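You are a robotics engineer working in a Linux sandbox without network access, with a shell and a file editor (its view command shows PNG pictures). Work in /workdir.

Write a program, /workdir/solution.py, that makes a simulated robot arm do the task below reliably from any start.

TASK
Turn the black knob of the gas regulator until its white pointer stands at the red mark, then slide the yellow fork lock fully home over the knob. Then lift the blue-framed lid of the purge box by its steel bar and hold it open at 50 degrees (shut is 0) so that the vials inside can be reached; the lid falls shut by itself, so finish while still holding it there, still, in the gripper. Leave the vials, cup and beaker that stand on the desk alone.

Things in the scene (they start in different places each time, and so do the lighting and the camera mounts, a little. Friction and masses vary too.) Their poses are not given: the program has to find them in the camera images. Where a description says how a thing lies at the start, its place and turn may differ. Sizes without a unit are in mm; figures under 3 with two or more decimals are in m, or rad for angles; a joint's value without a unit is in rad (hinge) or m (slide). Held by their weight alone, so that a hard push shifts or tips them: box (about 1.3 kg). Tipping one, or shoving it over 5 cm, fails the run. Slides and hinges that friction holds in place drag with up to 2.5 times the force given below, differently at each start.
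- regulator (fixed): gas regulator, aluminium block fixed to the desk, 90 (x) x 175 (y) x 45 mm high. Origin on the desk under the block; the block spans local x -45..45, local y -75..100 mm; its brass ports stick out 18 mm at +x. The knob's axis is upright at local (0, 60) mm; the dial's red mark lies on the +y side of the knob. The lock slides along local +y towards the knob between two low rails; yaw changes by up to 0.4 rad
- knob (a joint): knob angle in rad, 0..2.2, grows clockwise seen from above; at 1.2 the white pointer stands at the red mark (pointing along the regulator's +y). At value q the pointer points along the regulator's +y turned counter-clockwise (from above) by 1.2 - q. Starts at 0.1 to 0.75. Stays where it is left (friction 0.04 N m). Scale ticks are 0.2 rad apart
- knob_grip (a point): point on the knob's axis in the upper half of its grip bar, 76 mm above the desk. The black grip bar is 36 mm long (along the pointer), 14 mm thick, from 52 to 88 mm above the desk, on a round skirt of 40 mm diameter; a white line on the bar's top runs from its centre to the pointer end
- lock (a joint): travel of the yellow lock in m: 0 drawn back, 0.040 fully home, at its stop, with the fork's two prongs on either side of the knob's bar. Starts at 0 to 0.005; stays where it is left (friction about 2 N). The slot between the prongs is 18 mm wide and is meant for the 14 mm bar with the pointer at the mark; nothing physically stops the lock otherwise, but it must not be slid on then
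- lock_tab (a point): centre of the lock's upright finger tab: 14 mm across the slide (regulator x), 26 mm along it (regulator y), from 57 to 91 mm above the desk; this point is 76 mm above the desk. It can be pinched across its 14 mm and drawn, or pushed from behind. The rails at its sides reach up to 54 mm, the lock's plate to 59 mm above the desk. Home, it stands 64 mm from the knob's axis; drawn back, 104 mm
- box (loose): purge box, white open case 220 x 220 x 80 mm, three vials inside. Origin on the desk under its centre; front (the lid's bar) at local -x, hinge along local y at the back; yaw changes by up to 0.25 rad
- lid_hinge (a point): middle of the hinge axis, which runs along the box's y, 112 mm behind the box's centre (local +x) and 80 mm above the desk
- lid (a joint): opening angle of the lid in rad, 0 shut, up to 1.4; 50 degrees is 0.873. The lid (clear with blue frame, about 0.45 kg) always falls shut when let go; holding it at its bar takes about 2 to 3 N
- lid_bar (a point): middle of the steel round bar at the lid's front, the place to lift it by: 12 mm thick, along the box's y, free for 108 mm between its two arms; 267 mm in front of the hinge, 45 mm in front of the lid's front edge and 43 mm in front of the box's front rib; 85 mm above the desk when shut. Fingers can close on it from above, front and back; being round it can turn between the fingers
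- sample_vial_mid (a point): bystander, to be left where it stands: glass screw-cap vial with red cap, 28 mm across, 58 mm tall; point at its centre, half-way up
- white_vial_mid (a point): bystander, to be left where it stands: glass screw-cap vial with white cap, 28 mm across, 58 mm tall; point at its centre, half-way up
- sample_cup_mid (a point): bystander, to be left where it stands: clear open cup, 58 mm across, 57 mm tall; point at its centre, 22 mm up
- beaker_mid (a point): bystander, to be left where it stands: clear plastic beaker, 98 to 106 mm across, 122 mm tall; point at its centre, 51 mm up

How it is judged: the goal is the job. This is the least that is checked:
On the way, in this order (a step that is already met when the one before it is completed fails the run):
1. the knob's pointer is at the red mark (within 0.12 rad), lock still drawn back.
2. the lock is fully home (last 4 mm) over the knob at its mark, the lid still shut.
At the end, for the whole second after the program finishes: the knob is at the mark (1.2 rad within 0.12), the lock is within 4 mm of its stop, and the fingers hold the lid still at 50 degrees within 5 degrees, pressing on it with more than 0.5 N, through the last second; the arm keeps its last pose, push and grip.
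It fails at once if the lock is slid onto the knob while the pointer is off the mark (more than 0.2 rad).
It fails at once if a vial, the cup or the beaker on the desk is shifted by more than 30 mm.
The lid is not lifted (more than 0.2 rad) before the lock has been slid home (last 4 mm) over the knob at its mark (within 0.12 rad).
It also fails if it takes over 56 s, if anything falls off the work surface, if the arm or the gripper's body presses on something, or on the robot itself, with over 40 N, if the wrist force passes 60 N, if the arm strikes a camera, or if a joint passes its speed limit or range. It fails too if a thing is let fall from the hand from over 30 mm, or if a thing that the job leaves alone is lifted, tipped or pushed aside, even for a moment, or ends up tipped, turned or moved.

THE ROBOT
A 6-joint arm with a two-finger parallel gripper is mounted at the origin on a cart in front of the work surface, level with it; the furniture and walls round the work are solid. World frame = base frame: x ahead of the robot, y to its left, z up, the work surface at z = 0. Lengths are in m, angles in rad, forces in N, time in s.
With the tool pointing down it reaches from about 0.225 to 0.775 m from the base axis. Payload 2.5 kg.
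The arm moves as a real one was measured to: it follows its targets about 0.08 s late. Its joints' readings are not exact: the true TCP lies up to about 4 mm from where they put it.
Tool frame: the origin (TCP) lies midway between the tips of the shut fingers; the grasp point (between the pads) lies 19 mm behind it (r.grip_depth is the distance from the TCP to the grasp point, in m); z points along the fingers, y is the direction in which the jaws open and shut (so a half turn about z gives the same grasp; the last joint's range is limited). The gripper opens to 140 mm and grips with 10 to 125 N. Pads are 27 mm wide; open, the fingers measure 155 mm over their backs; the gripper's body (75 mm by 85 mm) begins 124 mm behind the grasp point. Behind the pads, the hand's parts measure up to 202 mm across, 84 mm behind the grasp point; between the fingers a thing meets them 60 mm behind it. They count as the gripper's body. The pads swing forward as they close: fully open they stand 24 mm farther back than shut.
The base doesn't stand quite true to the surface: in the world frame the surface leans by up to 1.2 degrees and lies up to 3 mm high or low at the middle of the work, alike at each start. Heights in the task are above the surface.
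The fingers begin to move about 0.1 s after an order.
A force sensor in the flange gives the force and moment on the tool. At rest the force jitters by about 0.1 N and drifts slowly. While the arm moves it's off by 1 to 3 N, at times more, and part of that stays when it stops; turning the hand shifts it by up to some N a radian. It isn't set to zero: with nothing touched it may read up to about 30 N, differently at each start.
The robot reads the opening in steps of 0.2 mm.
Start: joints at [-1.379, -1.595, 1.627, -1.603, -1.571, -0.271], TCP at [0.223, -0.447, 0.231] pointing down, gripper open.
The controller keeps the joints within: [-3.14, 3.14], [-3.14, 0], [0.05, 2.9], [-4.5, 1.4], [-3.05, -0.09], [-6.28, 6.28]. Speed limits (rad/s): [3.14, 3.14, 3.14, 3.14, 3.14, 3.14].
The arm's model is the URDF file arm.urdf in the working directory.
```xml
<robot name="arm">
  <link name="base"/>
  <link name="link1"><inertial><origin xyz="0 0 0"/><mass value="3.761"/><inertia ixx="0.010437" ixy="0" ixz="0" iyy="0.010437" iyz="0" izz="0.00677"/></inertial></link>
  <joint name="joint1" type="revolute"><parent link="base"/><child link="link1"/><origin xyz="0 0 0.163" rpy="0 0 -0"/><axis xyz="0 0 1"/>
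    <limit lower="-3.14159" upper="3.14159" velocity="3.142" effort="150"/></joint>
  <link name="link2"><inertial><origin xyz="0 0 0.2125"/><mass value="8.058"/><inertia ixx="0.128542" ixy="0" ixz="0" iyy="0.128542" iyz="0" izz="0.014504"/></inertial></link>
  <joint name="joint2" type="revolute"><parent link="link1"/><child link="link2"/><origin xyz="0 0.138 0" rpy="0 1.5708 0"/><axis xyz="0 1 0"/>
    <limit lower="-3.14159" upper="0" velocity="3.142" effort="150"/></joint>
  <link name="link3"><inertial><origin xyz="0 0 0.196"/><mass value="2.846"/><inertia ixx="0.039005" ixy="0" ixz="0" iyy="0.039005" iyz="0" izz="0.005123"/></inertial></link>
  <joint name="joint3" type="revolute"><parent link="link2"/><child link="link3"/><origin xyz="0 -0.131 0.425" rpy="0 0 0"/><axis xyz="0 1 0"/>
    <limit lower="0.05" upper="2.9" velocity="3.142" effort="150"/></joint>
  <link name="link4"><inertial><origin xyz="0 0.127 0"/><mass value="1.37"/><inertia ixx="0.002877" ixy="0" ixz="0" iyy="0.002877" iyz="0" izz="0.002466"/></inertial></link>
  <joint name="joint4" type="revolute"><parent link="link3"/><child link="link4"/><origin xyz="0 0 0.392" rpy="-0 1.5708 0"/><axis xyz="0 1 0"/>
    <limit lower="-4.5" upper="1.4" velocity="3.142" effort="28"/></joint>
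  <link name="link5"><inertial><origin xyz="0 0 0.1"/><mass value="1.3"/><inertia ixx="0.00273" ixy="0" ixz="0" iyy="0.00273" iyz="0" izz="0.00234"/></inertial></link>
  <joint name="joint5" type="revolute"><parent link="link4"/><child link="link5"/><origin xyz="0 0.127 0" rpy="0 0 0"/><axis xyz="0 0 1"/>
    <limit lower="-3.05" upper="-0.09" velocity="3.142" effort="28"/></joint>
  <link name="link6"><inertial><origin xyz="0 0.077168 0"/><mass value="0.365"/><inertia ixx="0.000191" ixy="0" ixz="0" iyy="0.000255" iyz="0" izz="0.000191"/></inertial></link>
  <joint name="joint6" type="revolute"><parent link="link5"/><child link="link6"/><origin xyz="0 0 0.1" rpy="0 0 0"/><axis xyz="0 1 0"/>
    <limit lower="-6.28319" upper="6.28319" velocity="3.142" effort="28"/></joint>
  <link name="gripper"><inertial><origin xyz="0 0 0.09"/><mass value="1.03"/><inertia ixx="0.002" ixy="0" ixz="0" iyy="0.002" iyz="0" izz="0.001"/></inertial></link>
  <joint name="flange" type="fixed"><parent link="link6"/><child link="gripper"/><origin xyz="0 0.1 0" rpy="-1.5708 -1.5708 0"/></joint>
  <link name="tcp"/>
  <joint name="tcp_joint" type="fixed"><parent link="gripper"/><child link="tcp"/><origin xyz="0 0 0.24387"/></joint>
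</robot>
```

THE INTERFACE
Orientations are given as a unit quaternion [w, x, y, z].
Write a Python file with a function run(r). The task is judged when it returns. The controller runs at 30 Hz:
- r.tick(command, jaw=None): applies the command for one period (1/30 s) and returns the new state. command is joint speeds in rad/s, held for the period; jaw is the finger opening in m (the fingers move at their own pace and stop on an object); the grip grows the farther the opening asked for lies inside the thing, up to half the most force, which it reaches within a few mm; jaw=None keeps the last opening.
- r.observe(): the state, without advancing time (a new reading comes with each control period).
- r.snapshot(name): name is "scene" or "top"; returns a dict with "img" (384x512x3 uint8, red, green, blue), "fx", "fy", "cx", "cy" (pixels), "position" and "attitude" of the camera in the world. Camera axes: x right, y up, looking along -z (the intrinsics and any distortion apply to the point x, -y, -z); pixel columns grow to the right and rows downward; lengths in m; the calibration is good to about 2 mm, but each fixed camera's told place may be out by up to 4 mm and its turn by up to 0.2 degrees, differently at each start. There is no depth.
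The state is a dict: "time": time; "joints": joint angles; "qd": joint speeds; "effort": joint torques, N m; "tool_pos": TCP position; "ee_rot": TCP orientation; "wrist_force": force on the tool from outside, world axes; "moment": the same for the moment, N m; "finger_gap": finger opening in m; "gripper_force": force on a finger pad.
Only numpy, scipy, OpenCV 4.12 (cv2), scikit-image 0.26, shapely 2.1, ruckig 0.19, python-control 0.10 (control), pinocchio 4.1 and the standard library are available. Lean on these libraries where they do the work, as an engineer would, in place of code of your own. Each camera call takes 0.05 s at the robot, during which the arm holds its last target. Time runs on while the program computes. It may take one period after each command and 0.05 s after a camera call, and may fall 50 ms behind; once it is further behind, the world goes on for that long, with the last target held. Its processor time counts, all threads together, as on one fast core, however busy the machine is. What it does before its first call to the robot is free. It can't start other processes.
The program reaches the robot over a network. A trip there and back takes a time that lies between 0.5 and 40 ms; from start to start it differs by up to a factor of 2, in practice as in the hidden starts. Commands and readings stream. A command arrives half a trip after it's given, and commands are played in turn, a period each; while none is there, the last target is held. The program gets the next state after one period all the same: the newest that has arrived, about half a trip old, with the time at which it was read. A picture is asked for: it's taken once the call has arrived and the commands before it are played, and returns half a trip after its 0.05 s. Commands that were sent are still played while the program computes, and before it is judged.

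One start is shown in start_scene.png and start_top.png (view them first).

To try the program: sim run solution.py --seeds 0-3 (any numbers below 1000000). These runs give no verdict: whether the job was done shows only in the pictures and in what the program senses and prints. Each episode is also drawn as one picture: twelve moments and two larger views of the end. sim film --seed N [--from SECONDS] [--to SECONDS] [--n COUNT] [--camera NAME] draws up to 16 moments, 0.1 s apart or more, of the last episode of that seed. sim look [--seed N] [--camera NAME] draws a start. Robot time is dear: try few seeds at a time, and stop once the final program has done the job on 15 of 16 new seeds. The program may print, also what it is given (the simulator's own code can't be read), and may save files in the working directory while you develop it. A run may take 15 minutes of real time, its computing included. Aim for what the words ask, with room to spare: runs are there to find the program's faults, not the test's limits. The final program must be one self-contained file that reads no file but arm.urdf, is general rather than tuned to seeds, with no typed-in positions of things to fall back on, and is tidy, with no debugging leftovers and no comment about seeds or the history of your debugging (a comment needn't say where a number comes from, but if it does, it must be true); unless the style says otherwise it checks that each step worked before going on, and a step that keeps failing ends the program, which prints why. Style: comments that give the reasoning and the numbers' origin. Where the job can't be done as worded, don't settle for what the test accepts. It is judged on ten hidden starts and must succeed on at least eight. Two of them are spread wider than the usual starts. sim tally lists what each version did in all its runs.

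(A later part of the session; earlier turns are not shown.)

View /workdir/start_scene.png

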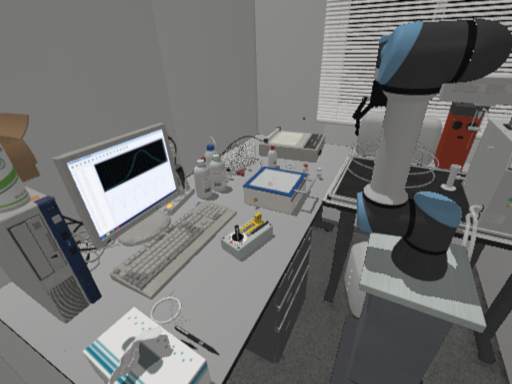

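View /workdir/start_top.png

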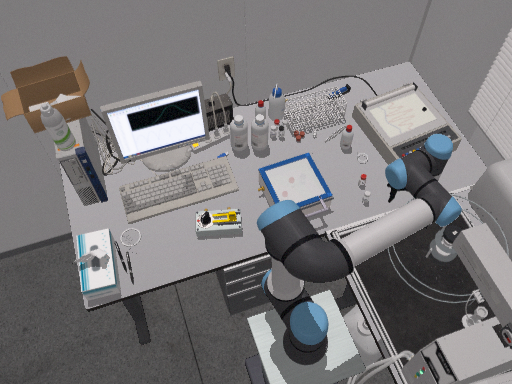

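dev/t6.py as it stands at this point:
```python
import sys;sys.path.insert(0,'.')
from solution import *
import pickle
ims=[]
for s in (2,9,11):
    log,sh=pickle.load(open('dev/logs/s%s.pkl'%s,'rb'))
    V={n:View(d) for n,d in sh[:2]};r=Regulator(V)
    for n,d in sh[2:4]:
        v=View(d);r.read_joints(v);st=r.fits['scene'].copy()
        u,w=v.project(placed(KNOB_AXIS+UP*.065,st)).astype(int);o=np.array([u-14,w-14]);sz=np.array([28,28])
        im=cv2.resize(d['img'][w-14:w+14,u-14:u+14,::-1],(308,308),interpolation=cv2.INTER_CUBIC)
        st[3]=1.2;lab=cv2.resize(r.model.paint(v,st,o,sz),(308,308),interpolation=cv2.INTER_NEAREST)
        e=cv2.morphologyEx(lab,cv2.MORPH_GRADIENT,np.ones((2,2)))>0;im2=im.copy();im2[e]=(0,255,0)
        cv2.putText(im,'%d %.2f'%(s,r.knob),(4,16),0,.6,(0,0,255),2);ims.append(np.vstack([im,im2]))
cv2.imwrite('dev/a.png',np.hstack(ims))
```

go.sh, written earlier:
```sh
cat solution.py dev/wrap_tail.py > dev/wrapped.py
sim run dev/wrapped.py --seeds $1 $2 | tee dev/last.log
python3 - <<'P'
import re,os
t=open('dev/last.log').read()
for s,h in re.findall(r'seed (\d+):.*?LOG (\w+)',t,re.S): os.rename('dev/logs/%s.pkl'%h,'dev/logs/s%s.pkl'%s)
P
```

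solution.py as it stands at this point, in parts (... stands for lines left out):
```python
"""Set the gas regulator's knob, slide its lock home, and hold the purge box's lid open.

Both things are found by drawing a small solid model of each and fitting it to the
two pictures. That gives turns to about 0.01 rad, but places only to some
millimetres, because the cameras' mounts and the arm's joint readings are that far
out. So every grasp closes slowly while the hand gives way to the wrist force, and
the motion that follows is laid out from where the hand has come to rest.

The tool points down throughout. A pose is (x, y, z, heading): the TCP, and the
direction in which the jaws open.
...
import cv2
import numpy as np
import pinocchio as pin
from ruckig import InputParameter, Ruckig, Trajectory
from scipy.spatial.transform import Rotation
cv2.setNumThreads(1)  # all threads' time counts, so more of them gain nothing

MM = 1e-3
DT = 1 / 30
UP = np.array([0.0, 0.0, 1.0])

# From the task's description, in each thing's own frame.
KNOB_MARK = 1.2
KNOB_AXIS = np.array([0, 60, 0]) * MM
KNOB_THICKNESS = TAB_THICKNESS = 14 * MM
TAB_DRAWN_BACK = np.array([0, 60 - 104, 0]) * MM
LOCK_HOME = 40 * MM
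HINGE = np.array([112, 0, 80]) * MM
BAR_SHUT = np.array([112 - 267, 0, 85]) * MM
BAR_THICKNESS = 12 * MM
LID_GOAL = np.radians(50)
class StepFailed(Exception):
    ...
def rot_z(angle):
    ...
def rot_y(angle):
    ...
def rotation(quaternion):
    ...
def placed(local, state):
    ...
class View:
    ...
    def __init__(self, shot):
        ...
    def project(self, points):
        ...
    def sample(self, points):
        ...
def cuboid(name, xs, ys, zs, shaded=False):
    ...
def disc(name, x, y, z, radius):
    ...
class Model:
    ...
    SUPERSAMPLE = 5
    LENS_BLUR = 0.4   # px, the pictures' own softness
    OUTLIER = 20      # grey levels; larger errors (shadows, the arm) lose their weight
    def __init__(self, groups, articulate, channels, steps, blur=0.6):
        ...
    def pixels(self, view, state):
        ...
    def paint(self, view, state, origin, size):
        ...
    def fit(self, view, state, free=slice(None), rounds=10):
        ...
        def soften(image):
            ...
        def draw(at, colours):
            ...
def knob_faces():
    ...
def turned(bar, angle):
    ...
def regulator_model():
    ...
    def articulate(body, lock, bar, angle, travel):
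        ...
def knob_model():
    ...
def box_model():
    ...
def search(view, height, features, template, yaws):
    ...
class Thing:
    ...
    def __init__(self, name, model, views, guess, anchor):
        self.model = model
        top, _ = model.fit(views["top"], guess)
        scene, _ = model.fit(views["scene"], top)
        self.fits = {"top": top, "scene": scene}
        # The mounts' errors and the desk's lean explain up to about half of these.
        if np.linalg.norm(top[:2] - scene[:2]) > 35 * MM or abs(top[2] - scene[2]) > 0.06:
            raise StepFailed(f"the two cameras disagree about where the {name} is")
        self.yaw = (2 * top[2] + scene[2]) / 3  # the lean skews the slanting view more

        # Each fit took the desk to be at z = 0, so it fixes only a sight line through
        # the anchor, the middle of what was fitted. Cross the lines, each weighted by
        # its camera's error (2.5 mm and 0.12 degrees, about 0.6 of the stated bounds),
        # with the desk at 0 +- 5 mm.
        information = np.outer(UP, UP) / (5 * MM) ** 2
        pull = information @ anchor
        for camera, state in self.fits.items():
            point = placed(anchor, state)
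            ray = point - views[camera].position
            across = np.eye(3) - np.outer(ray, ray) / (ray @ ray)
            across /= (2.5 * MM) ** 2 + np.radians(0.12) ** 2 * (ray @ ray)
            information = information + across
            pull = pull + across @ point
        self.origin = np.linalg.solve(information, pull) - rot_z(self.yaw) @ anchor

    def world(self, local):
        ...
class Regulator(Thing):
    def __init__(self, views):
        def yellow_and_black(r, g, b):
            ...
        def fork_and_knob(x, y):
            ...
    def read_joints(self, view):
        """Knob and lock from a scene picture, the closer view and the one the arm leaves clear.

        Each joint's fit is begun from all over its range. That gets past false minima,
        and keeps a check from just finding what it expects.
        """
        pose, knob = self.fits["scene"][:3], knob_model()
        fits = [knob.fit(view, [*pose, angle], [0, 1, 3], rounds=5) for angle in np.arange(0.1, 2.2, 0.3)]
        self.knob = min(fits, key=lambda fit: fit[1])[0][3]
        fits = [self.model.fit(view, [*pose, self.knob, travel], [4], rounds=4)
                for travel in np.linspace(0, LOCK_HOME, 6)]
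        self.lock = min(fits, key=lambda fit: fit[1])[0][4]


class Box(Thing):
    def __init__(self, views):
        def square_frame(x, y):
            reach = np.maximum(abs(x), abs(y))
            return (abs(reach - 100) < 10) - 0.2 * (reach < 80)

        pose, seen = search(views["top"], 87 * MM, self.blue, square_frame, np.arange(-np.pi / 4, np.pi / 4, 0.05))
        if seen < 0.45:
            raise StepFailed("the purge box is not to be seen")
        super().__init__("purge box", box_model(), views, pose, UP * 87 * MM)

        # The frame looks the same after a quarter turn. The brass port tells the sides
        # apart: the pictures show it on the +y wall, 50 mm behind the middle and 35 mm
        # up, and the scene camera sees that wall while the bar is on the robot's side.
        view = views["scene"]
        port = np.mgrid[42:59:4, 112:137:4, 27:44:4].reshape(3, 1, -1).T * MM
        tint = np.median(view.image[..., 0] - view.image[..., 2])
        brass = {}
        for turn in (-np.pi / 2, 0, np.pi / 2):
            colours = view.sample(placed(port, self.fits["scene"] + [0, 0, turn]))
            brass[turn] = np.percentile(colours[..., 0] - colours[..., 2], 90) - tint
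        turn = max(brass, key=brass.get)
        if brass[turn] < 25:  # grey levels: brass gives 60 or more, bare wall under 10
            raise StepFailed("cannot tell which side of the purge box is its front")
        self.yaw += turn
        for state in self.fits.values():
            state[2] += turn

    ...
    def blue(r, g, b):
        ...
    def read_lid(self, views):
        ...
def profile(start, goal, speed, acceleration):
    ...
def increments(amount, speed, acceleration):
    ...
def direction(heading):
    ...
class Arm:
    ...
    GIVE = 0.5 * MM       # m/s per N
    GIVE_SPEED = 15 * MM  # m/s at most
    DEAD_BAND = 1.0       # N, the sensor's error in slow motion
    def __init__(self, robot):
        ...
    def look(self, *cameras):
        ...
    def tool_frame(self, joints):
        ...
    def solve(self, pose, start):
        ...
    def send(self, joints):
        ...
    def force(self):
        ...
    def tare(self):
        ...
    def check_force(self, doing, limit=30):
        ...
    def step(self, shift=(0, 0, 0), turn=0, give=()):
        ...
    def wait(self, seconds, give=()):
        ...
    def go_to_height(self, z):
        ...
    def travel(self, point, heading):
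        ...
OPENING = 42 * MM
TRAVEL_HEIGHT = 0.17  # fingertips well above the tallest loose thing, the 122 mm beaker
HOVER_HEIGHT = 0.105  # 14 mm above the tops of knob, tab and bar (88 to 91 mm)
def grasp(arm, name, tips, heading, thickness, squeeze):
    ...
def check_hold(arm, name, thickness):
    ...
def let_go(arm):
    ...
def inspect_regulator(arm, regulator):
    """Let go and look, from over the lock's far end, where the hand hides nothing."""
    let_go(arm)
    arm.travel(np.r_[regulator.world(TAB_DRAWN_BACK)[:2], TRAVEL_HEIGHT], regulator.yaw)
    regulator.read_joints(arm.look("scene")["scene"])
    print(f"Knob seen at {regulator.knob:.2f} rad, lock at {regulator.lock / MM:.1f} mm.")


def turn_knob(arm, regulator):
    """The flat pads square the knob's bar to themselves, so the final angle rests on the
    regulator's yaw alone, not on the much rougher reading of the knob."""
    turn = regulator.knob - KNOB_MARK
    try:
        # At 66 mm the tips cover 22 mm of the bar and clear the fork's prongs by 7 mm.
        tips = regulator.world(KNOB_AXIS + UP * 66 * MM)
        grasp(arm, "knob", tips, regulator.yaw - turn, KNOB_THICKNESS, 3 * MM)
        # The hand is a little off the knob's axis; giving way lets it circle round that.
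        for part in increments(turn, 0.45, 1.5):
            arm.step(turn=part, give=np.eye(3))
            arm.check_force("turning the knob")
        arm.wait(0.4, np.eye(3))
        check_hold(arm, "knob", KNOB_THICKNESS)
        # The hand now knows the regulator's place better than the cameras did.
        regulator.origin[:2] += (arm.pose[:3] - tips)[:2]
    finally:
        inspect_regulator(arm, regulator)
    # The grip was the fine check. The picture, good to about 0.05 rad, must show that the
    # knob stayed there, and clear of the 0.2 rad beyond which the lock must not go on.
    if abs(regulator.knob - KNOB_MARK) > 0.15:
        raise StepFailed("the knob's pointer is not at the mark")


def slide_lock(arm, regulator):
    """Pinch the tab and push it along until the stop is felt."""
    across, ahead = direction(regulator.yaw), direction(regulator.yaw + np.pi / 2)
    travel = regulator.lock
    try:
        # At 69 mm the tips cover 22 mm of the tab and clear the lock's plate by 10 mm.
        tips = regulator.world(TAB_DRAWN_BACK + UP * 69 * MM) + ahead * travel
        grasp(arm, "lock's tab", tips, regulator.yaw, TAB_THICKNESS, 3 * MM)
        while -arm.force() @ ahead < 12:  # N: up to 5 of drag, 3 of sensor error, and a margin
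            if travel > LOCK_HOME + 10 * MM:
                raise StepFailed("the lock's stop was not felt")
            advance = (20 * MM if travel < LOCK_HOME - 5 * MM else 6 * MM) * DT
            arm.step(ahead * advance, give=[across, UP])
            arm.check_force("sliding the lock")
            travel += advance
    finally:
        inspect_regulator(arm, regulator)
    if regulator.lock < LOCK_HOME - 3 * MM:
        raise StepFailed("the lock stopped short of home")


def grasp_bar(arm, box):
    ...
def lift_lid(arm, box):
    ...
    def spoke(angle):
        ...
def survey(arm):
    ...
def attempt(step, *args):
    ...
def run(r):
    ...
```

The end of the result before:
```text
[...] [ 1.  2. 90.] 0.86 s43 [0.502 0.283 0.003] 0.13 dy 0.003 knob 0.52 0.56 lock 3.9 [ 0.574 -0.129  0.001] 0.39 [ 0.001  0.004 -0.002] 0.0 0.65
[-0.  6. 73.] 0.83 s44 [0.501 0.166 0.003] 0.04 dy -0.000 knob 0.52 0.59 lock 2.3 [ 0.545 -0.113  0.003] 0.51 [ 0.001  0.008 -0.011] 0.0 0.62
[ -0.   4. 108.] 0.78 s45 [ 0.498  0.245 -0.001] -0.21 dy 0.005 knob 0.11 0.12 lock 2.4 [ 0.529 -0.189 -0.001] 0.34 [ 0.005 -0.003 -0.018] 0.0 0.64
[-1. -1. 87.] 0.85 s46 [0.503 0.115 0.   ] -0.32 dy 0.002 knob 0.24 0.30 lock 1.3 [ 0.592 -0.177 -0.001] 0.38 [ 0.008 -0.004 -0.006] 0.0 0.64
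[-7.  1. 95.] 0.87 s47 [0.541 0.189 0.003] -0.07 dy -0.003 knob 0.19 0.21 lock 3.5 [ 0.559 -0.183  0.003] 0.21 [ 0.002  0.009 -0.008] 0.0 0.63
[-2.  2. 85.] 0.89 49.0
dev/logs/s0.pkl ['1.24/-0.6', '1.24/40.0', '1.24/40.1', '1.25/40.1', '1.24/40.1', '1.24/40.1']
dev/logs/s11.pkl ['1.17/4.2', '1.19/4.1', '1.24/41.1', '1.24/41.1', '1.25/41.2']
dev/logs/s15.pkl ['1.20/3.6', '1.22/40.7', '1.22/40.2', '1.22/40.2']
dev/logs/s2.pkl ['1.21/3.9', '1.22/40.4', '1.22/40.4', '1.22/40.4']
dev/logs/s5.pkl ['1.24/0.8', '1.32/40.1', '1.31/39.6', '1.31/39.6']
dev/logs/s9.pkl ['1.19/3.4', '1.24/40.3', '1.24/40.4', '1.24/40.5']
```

```bash
cd /workdir; python3 - <<'E'
t=open('solution.py').read()
def rep(a,b):
    global t
    assert t.count(a)==1,a
    t=t.replace(a,b)
rep("lean explain up to about half of these.","lean explain up to about 17 mm and 0.03 rad.")
rep("scene[2]) > 0.06","scene[2]) > 0.09")
rep("brass gives 60 or more","brass gives 50 or more")
rep("""    print(f"Knob seen at {regulator.knob:.2f} rad, lock at {regulator.lock / MM:.1f} mm.")
""","")
rep("""    # The grip was the fine check.""","""    print(f"Knob seen at {regulator.knob:.2f} rad.")
    # The grip was the fine check.""")
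rep("""    if regulator.lock < LOCK_HOME - 3 * MM:""","""    print(f"Lock's stop felt at {travel / MM:.1f} mm, lock seen at {regulator.lock / MM:.1f} mm.")
    if regulator.lock < LOCK_HOME - 3 * MM:""")
rep("turns to about 0.01 rad","turns to about 0.02 rad")
open('solution.py','w').write(t)
E
sim run solution.py --seeds 1000-1007 | tee dev/v1.log
```

```text
seed 1000: ran (35.7 s, 0.65 s of it while the program computed)
  peaks (forces smoothed over 0.04 s; joint_speed as a share of its limit): {'wrist_N': 13.64, 'joint_speed': 0.38}
  printed:
    Knob seen at 1.29 rad.
    Lock's stop felt at 43.0 mm, lock seen at 40.2 mm.
    Lid seen at 50.5 degrees.
    Done: knob at the mark, lock home, lid held open.
seed 1001: ran (38.42 s, 0.66 s of it while the program computed)
  peaks (forces smoothed over 0.04 s; joint_speed as a share of its limit): {'wrist_N': 14.21, 'joint_speed': 0.38}
  printed:
    Knob seen at 1.23 rad.
    Lock's stop felt at 42.5 mm, lock seen at 40.0 mm.
    Lid seen at 50.0 degrees.
    Done: knob at the mark, lock home, lid held open.
seed 1002: ran (23.79 s, 0.59 s of it while the program computed)
  peaks (forces smoothed over 0.04 s; joint_speed as a share of its limit): {'wrist_N': 8.42, 'joint_speed': 0.38}
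  printed:
    Knob seen at 1.42 rad.
    Trying again: the knob's pointer is not at the mark.
    Knob seen at 1.42 rad.
    Stopped: the knob's pointer is not at the mark.
seed 1003: ran (35.8 s, 0.68 s of it while the program computed)
  peaks (forces smoothed over 0.04 s; joint_speed as a share of its limit): {'wrist_N': 14.18, 'joint_speed': 0.38}
  printed:
    Knob seen at 1.25 rad.
    Lock's stop felt at 42.3 mm, lock seen at 40.4 mm.
    Lid seen at 50.0 degrees.
    Done: knob at the mark, lock home, lid held open.
seed 1004: ran (38.59 s, 0.81 s of it while the program computed)
  peaks (forces smoothed over 0.04 s; joint_speed as a share of its limit): {'wrist_N': 14.81, 'joint_speed': 0.38}
  printed:
    Knob seen at 1.20 rad.
    Lock's stop felt at 41.8 mm, lock seen at 39.9 mm.
    Lid seen at 51.0 degrees.
    Done: knob at the mark, lock home, lid held open.
seed 1005: ran (35.79 s, 0.74 s of it while the program computed)
  peaks (forces smoothed over 0.04 s; joint_speed as a share of its limit): {'wrist_N': 14.66, 'joint_speed': 0.38}
  printed:
    Knob seen at 1.22 rad.
    Lock's stop felt at 43.1 mm, lock seen at 40.0 mm.
    Lid seen at 50.0 degrees.
    Done: knob at the mark, lock home, lid held open.
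seed 1006: ran (35.68 s, 0.7 s of it while the program computed)
  peaks (forces smoothed over 0.04 s; joint_speed as a share of its limit): {'wrist_N': 14.36, 'joint_speed': 0.38}
  printed:
    Knob seen at 1.19 rad.
    Lock's stop felt at 42.2 mm, lock seen at 40.2 mm.
    Lid seen at 49.5 degrees.
    Done: knob at the mark, lock home, lid held open.
seed 1007: ran (35.23 s, 0.63 s of it while the program computed)
  peaks (forces smoothed over 0.04 s; joint_speed as a share of its limit): {'wrist_N': 13.84, 'joint_speed': 0.38}
  printed:
    Knob seen at 1.22 rad.
    Lock's stop felt at 43.6 mm, lock seen at 39.7 mm.
    Lid seen at 50.5 degrees.
    Done: knob at the mark, lock home, lid held open.
seed 1000 drawn, picture: /workdir/pics/film_65_1000.png
seed 1001 drawn, picture: /workdir/pics/film_65_1001.png
seed 1002 drawn, picture: /workdir/pics/film_65_1002.png
seed 1003 drawn, picture: /workdir/pics/film_65_1003.png
seed 1004 drawn, picture: /workdir/pics/film_65_1004.png
seed 1005 drawn, picture: /workdir/pics/film_65_1005.png
seed 1006 drawn, picture: /workdir/pics/film_65_1006.png
seed 1007 drawn, picture: /workdir/pics/film_65_1007.png
8 run
```

```bash
cd /workdir; bash dev/go.sh 1002; cat > dev/t6.py <<'E'
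import sys;sys.path.insert(0,'.')
from solution import *
import pickle
ims=[]
log,sh=pickle.load(open('dev/logs/s1002.pkl','rb'))
V={n:View(d) for n,d in sh[:2]};r=Regulator(V);print(r.fits,r.yaw,r.knob)
print([ (round(l['finger_gap']*1e3,1)) for l in log if l['gripper_force']>30][::15])
K=knob_model()
for n,d in sh[1:4]:
    v=View(d);st=r.fits['scene'][:4].copy()
    for a in np.arange(.1,2.2,.3): s,e=K.fit(v,[*st[:3],a],[0,1,3],rounds=5);print(np.round([a,*(s-st)[:2]*1e3,s[3],e],3))
    r.read_joints(v)
    u,w=v.project(placed(KNOB_AXIS+UP*.065,st)).astype(int);o=np.array([u-20,w-20]);sz=np.array([40,40])
    im=cv2.resize(d['img'][w-20:w+20,u-20:u+20,::-1],(480,480),interpolation=cv2.INTER_CUBIC)
    st[3]=1.2;lab=cv2.resize(K.paint(v,st,o,sz),(480,480),interpolation=cv2.INTER_NEAREST)
    e=cv2.morphologyEx(lab,cv2.MORPH_GRADIENT,np.ones((2,2)))>0;im2=im.copy();im2[e]=(0,255,0)
    cv2.putText(im,'%.2f'%(r.knob),(4,16),0,.6,(0,0,255),2);ims.append(np.vstack([im,im2]))
cv2.imwrite('dev/a.png',np.hstack(ims))
E
python3 dev/t6.py
```

View /workdir/dev/a.png

```text
seed 1002: ran (23.96 s, 0.64 s of it while the program computed)
  peaks (forces smoothed over 0.04 s; joint_speed as a share of its limit): {'wrist_N': 8.42, 'joint_speed': 0.38}
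  printed:
    Knob seen at 1.42 rad.
    Trying again: the knob's pointer is not at the mark.
    Knob seen at 1.42 rad.
    Stopped: the knob's pointer is not at the mark.
    LOG 0ed151
seed 1002 drawn, picture: /workdir/pics/film_66_1002.png
1 run
{'top': array([ 5.26453410e-01,  1.33404093e-01, -6.26744659e-01,  6.39004481e-01,
        5.96088522e-04]), 'scene': array([ 5.18847148e-01,  1.34707680e-01, -6.35050742e-01,  7.49278757e-01,
        6.88333648e-04])} -0.6295133531494752 0.6061246969826896
[12.6, 12.5, 12.5, 12.5, 12.5, 12.5, 12.5, 12.5, 12.5]
[ 0.1   -0.082 -2.073  0.402  0.648]
[ 0.4    0.347 -1.517  0.521  0.5  ]
[ 0.7    0.783 -1.211  0.606  0.484]
[ 1.     0.74  -1.235  0.813  0.625]
[ 1.3    1.022 -1.337  1.027  0.709]
[ 1.6    0.805 -1.69   1.283  0.762]
[ 1.9    0.522 -2.255  1.721  0.778]
[ 2.2    0.446 -1.94   2.091  0.751]
[ 0.1    0.319 -2.301  0.535  0.753]
[ 0.4    0.161 -1.782  0.758  0.579]
[ 0.7    0.117 -1.419  0.849  0.541]
[ 1.     0.463 -0.909  1.091  0.523]
[ 1.3    0.41  -0.865  1.321  0.509]
[ 1.6    0.163 -0.822  1.417  0.507]
[ 1.9    0.708 -2.207  1.699  0.511]
[ 2.2    0.811 -2.103  2.024  0.571]
[ 0.1    0.334 -2.313  0.556  0.747]
[ 0.4    0.163 -1.844  0.754  0.581]
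[ 0.7    0.069 -1.365  0.854  0.543]
[ 1.     0.432 -0.835  1.096  0.521]
[ 1.3    0.384 -0.879  1.326  0.511]
[ 1.6    0.168 -0.844  1.417  0.505]
[ 1.9    0.66  -2.106  1.71   0.517]
[ 2.2    0.774 -2.096  2.03   0.579]
```

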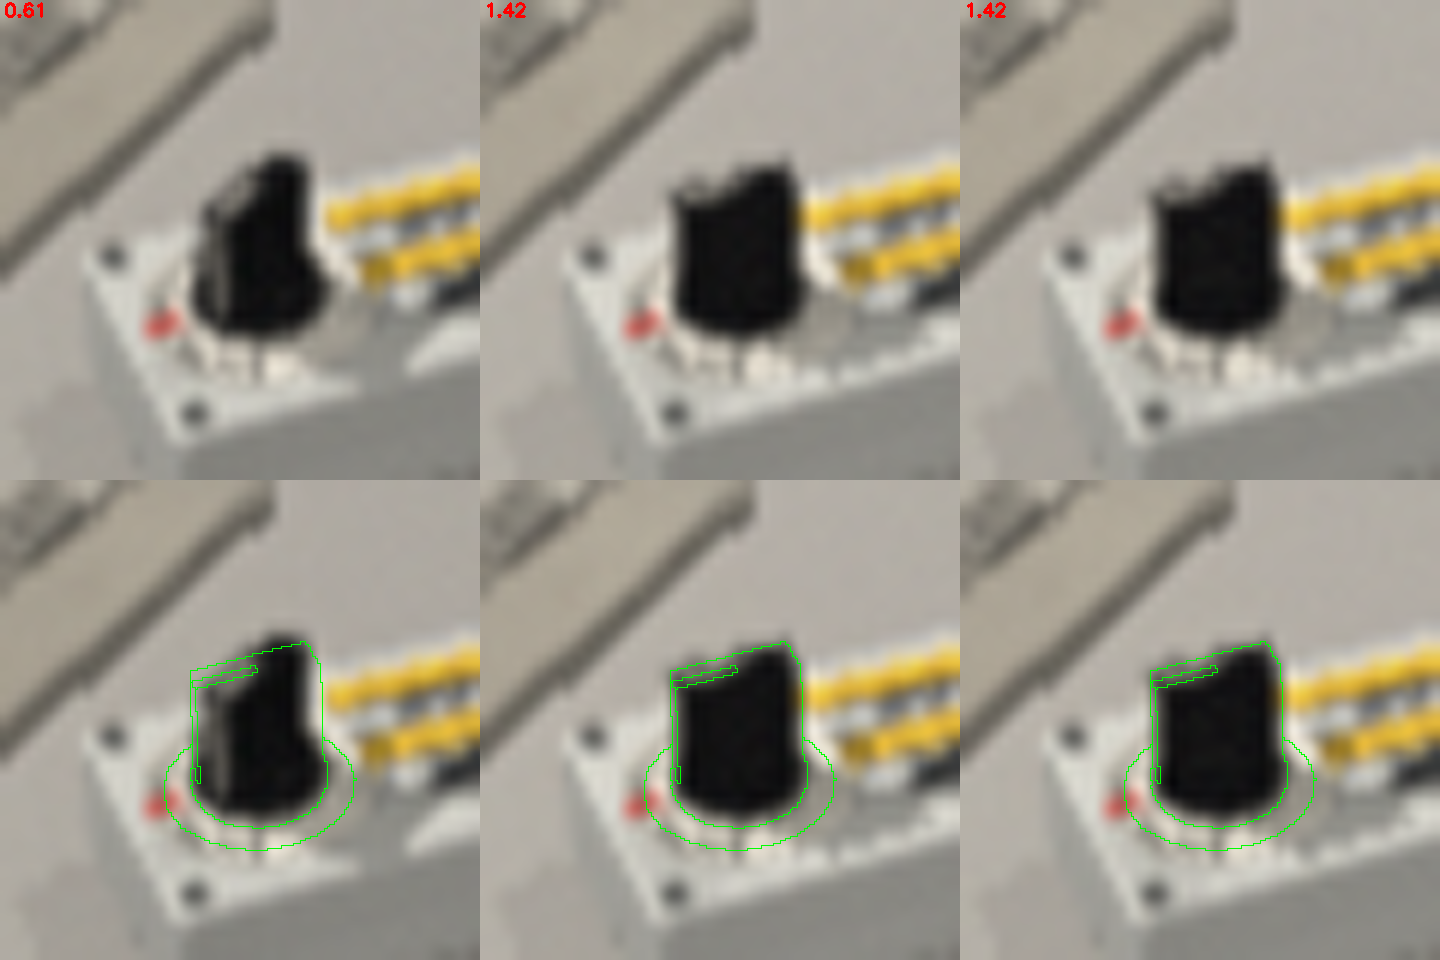

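```bash
cd /workdir; cat > dev/t8.py <<'E'
import sys;sys.path.insert(0,'.')
from solution import *
import pickle,glob
from multiprocessing import Pool
np.set_printoptions(precision=2,suppress=True,linewidth=220)
K=knob_model()
def ratios(v,pose,hyp):
    s,best=min([K.fit(v,[*pose,a],[0,1,3],rounds=5) for a in np.arange(0.1,2.2,0.3)],key=lambda f:f[1])
    return s[3],[K.fit(v,[*pose,h(s[3])],[0,1],rounds=5)[1]/best for h in hyp]
for f in sorted(glob.glob('dev/logs/s*.pkl')):
    log,sh=pickle.load(open(f,'rb'));r=Regulator({n:View(d) for n,d in sh[:2]})
    a,x=ratios(View(sh[2][1]),r.fits['scene'][:3],[lambda a,h=h:h for h in (.6,.8,1.0,1.2,1.4,1.6,1.8)]);print(f,'%.2f %.2f'%(r.yaw,a),np.array(x))
def one(f):
    d=pickle.load(open(f,'rb'));V={n:View(d[n]) for n in ('top','scene')};r=Regulator(V)
    return ratios(V['scene'],r.fits['scene'][:3],[lambda a:r.fits['top'][3]]+[lambda a,h=h:a+h for h in (-.4,-.2,.2,.4)])[1]
with Pool(4) as P: X=np.array(P.map(one,sorted(glob.glob('dev/data/s*.pkl'))))
print(np.percentile(X,[0,10,50,90,100],axis=0))
E
OMP_NUM_THREADS=1 OPENBLAS_NUM_THREADS=1 python3 dev/t8.py
```

```text
dev/logs/s0.pkl -0.18 1.24 [1.78 1.56 1.35 1.02 1.15 1.28 1.35]
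dev/logs/s1002.pkl -0.63 1.42 [1.29 1.09 1.01 1.01 0.99 1.03 1.08]
dev/logs/s11.pkl -0.29 1.17 [1.68 1.4  1.24 0.98 1.26 1.4  1.4 ]
dev/logs/s15.pkl 0.44 1.20 [1.63 1.58 1.63 1.   1.58 1.86 2.07]
dev/logs/s2.pkl -0.26 1.21 [1.62 1.44 1.26 0.98 1.17 1.26 1.3 ]
dev/logs/s5.pkl 0.44 1.24 [1.49 1.27 1.13 0.94 1.21 1.4  1.55]
dev/logs/s9.pkl -0.34 1.19 [1.79 1.48 1.2  0.99 1.21 1.32 1.29]
[[0.99 1.18 1.06 1.1  1.26]
 [0.99 1.3  1.15 1.23 1.39]
 [1.02 1.55 1.33 1.32 1.54]
 [1.12 1.69 1.45 1.47 1.7 ]
 [1.19 1.8  1.52 1.55 1.89]]
```

```bash
cd /workdir; python3 - <<'E'
t=open('solution.py').read()
def rep(a,b):
    global t
    assert t.count(a)==1,a
    t=t.replace(a,b)
rep("""        self.knob = min(fits, key=lambda fit: fit[1])[0][3]
""","""        state, misfit = min(fits, key=lambda fit: fit[1])
        self.knob = state[3]
        # Seen broadside, the bar looks alike over half a radian. So the picture speaks
        # against the mark only if the mark also fits clearly worse than the best angle;
        # from most sides 0.2 rad of error adds 15 to 60 % to the misfit.
        _, misfit_at_mark = knob.fit(view, [*pose, KNOB_MARK], [0, 1], rounds=5)
        self.seen_off_mark = abs(self.knob - KNOB_MARK) > KNOB_TOLERANCE and misfit_at_mark > 1.15 * misfit
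""")
rep("KNOB_MARK = 1.2\n","KNOB_MARK = 1.2\nKNOB_TOLERANCE = 0.12\n")
a=t.index("    # The grip was the fine check.");b=t.index("""        raise StepFailed("the knob's pointer""")
t=t[:a]+"""    # The square grip was the fine check; the picture guards against a knock on letting go.
    if regulator.seen_off_mark:
"""+t[b:]
rep('''print(f"Knob seen at {regulator.knob:.2f} rad.")''','''print(f"Knob seen at about {regulator.knob:.2f} rad.")''')
open('solution.py','w').write(t)
E
sim run solution.py --seeds 1002,2000-2007 | tee dev/v2.log
```

```text
seed 1002: ran (35.85 s, 0.67 s of it while the program computed)
  peaks (forces smoothed over 0.04 s; joint_speed as a share of its limit): {'wrist_N': 14.92, 'joint_speed': 0.38}
  printed:
    Knob seen at about 1.42 rad.
    Lock's stop felt at 40.6 mm, lock seen at 39.4 mm.
    Lid seen at 50.5 degrees.
    Done: knob at the mark, lock home, lid held open.
seed 2000: ran (37.18 s, 0.72 s of it while the program computed)
  peaks (forces smoothed over 0.04 s; joint_speed as a share of its limit): {'wrist_N': 14.84, 'joint_speed': 0.38}
  printed:
    Knob seen at about 1.26 rad.
    Lock's stop felt at 41.6 mm, lock seen at 40.1 mm.
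    Lid seen at 50.5 degrees.
    Done: knob at the mark, lock home, lid held open.
seed 2001: ran (34.57 s, 0.52 s of it while the program computed)
  peaks (forces smoothed over 0.04 s; joint_speed as a share of its limit): {'wrist_N': 14.97, 'joint_speed': 0.38}
  printed:
    Knob seen at about 1.21 rad.
    Lock's stop felt at 46.2 mm, lock seen at 39.9 mm.
    Lid seen at 50.0 degrees.
    Done: knob at the mark, lock home, lid held open.
seed 2002: ran (34.88 s, 0.68 s of it while the program computed)
  peaks (forces smoothed over 0.04 s; joint_speed as a share of its limit): {'wrist_N': 15.41, 'joint_speed': 0.38}
  printed:
    Knob seen at about 0.90 rad.
    Lock's stop felt at 39.6 mm, lock seen at 38.7 mm.
    Lid seen at 50.0 degrees.
    Done: knob at the mark, lock home, lid held open.
seed 2003: ran (36.46 s, 0.54 s of it while the program computed)
  peaks (forces smoothed over 0.04 s; joint_speed as a share of its limit): {'wrist_N': 14.07, 'joint_speed': 0.38}
  printed:
    Knob seen at about 1.22 rad.
    Lock's stop felt at 42.1 mm, lock seen at 40.2 mm.
    Lid seen at 48.5 degrees.
    Done: knob at the mark, lock home, lid held open.
seed 2004: ran (35.83 s, 0.79 s of it while the program computed)
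  peaks (forces smoothed over 0.04 s; joint_speed as a share of its limit): {'wrist_N': 13.73, 'joint_speed': 0.38}
  printed:
    Knob seen at about 1.24 rad.
    Lock's stop felt at 42.0 mm, lock seen at 40.0 mm.
    Lid seen at 49.5 degrees.
    Done: knob at the mark, lock home, lid held open.
seed 2005: ran (36.49 s, 0.68 s of it while the program computed)
  peaks (forces smoothed over 0.04 s; joint_speed as a share of its limit): {'wrist_N': 14.85, 'joint_speed': 0.38}
  printed:
    Knob seen at about 1.26 rad.
    Lock's stop felt at 41.9 mm, lock seen at 40.3 mm.
    Lid seen at 49.5 degrees.
    Done: knob at the mark, lock home, lid held open.
seed 2006: ran (36.33 s, 0.57 s of it while the program computed)
  peaks (forces smoothed over 0.04 s; joint_speed as a share of its limit): {'wrist_N': 14.6, 'joint_speed': 0.38}
  printed:
    Knob seen at about 1.26 rad.
    Lock's stop felt at 43.7 mm, lock seen at 39.6 mm.
    Lid seen at 50.5 degrees.
    Done: knob at the mark, lock home, lid held open.
seed 2007: ran (35.14 s, 0.63 s of it while the program computed)
  peaks (forces smoothed over 0.04 s; joint_speed as a share of its limit): {'wrist_N': 14.04, 'joint_speed': 0.38}
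  printed:
    Knob seen at about 1.20 rad.
    Lock's stop felt at 43.4 mm, lock seen at 40.0 mm.
    Lid seen at 50.0 degrees.
    Done: knob at the mark, lock home, lid held open.
seed 1002 drawn, picture: /workdir/pics/film_75_1002.png
seed 2000 drawn, picture: /workdir/pics/film_75_2000.png
seed 2001 drawn, picture: /workdir/pics/film_75_2001.png
seed 2002 drawn, picture: /workdir/pics/film_75_2002.png
seed 2003 drawn, picture: /workdir/pics/film_75_2003.png
seed 2004 drawn, picture: /workdir/pics/film_75_2004.png
seed 2005 drawn, picture: /workdir/pics/film_75_2005.png
seed 2006 drawn, picture: /workdir/pics/film_75_2006.png
seed 2007 drawn, picture: /workdir/pics/film_75_2007.png
9 run
```

```bash
cd /workdir; bash dev/go.sh 2001-2002 | grep -v peaks; python3 dev/summ.py 2001 2002; cat > dev/t6.py <<'E'
import sys;sys.path.insert(0,'.')
from solution import *
import pickle
ims=[]
K=knob_model()
for sd in (2001,2002):
  log,sh=pickle.load(open('dev/logs/s%d.pkl'%sd,'rb'))
  V={n:View(d) for n,d in sh[:2]};r=Regulator(V);print(r.fits,r.yaw,r.knob,r.lock)
  r.read_joints(View(sh[2][1]));print('lock',r.lock)
  ah=direction(r.yaw+np.pi/2);T=[l for l in log if l['gripper_force']>30 and 14<l['time']<25]
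  print([(round((l['tool_pos']-T[0]['tool_pos'])@ah*1e3,1),round((l['wrist_force']-T[0]['wrist_force'])@ah,1)) for l in T[::-4][:10]].__repr__().replace('np.float64',''))
  for n,d in (sh[2],sh[-2]):
    v=View(d);st=r.fits[n][:4].copy()
    print(n,[round(float(K.fit(v,[*st[:3],a],[0,1],rounds=5)[1]),2) for a in np.arange(.6,1.9,.1)])
    u,w=v.project(placed(KNOB_AXIS+UP*.065,st)).astype(int);o=np.array([u-20,w-20]);sz=np.array([40,40])
    im=cv2.resize(d['img'][w-20:w+20,u-20:u+20,::-1],(400,400),interpolation=cv2.INTER_CUBIC);col=[]
    for a in (1.2,0.9):
        st[3]=a;lab=cv2.resize(K.paint(v,st,o,sz),(400,400),interpolation=cv2.INTER_NEAREST)
        e=cv2.morphologyEx(lab,cv2.MORPH_GRADIENT,np.ones((2,2)))>0;im2=im.copy();im2[e]=(0,255,0);col.append(im2)
    ims.append(np.vstack([im]+col))
cv2.imwrite('dev/a.png',np.hstack(ims))
E
python3 dev/t6.py
```

View /workdir/dev/a.png

```text
seed 2001: ran (34.68 s, 0.52 s of it while the program computed)
  printed:
    Knob seen at about 1.21 rad.
    Lock's stop felt at 46.2 mm, lock seen at 39.9 mm.
    Lid seen at 50.0 degrees.
    Done: knob at the mark, lock home, lid held open.
    LOG 7d9386
seed 2002: ran (35.0 s, 0.68 s of it while the program computed)
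  printed:
    Knob seen at about 0.90 rad.
    Lock's stop felt at 39.6 mm, lock seen at 38.7 mm.
    Lid seen at 50.0 degrees.
    Done: knob at the mark, lock home, lid held open.
    LOG 430a6b
seed 2001 drawn, picture: /workdir/pics/film_77_2001.png
seed 2002 drawn, picture: /workdir/pics/film_77_2002.png
2 run
2001 reg [0.513 0.147] 0.49 box [ 0.572 -0.223] -0.16 | knob 0.68->1.00 lock 40.3 lid [50.5, 49.5, 50.0] | err knob [-2.  -1.4] bar [0.4 0.1] gaps [12.5, 12.3, 10.8] grip 20
2002 reg [0.476 0.237] -0.43 box [ 0.607 -0.212] -0.17 | knob 0.52->1.04 lock 37.8 lid [50.0, 50.0, 50.0] | err knob [-2.3 -2.1] bar [0.2 0. ] gaps [12.5, 12.3, 10.8] grip 19
{'top': array([0.51734554, 0.14980262, 0.49178113, 0.70812472, 0.00460122]), 'scene': array([0.51421211, 0.14299997, 0.49765295, 0.68101321, 0.00598089])} 0.49373840168638106 0.679581827078091 0.006339258013565208
lock 0.008092352539731824
[((36.2), (-15.1)), ((36.1), (-12.4)), ((35.9), (-8.2)), ((35.5), (-3.6)), ((34.7), (-3.6)), ((33.9), (-3.4)), ((33.1), (-3.4)), ((32.3), (-3.7)), ((31.5), (-3.4)), ((30.7), (-3.3))]
scene [0.99, 0.89, 0.85, 0.83, 0.76, 0.72, 0.65, 0.74, 0.82, 0.88, 0.91, 0.97, 1.04]
top [1.27, 1.22, 1.19, 1.15, 1.12, 1.1, 1.06, 1.04, 1.1, 1.13, 1.15, 1.18, 1.19]
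{'top': array([ 0.47881706,  0.24034804, -0.42926677,  0.50406001,  0.00124137]), 'scene': array([ 4.78604190e-01,  2.31483348e-01, -4.24798976e-01,  6.07551765e-01,
        3.48457384e-05])} -0.4277775042601692 0.5195353499005652 -0.0003268108627613787
lock -0.00043173714003716846
[((38.3), (-14.0)), ((38.2), (-10.7)), ((38.0), (-5.8)), ((37.4), (-1.6)), ((36.6), (-2.2)), ((35.7), (-1.7)), ((33.4), (-2.1)), ((30.7), (-2.3)), ((28.0), (-2.8)), ((25.4), (-2.3))]
scene [0.9, 0.82, 0.75, 0.74, 0.77, 0.77, 0.77, 0.78, 0.79, 0.81, 0.83, 0.83, 0.86]
top [1.26, 1.26, 1.24, 1.23, 1.22, 1.17, 1.11, 1.12, 1.14, 1.2, 1.22, 1.25, 1.27]
```

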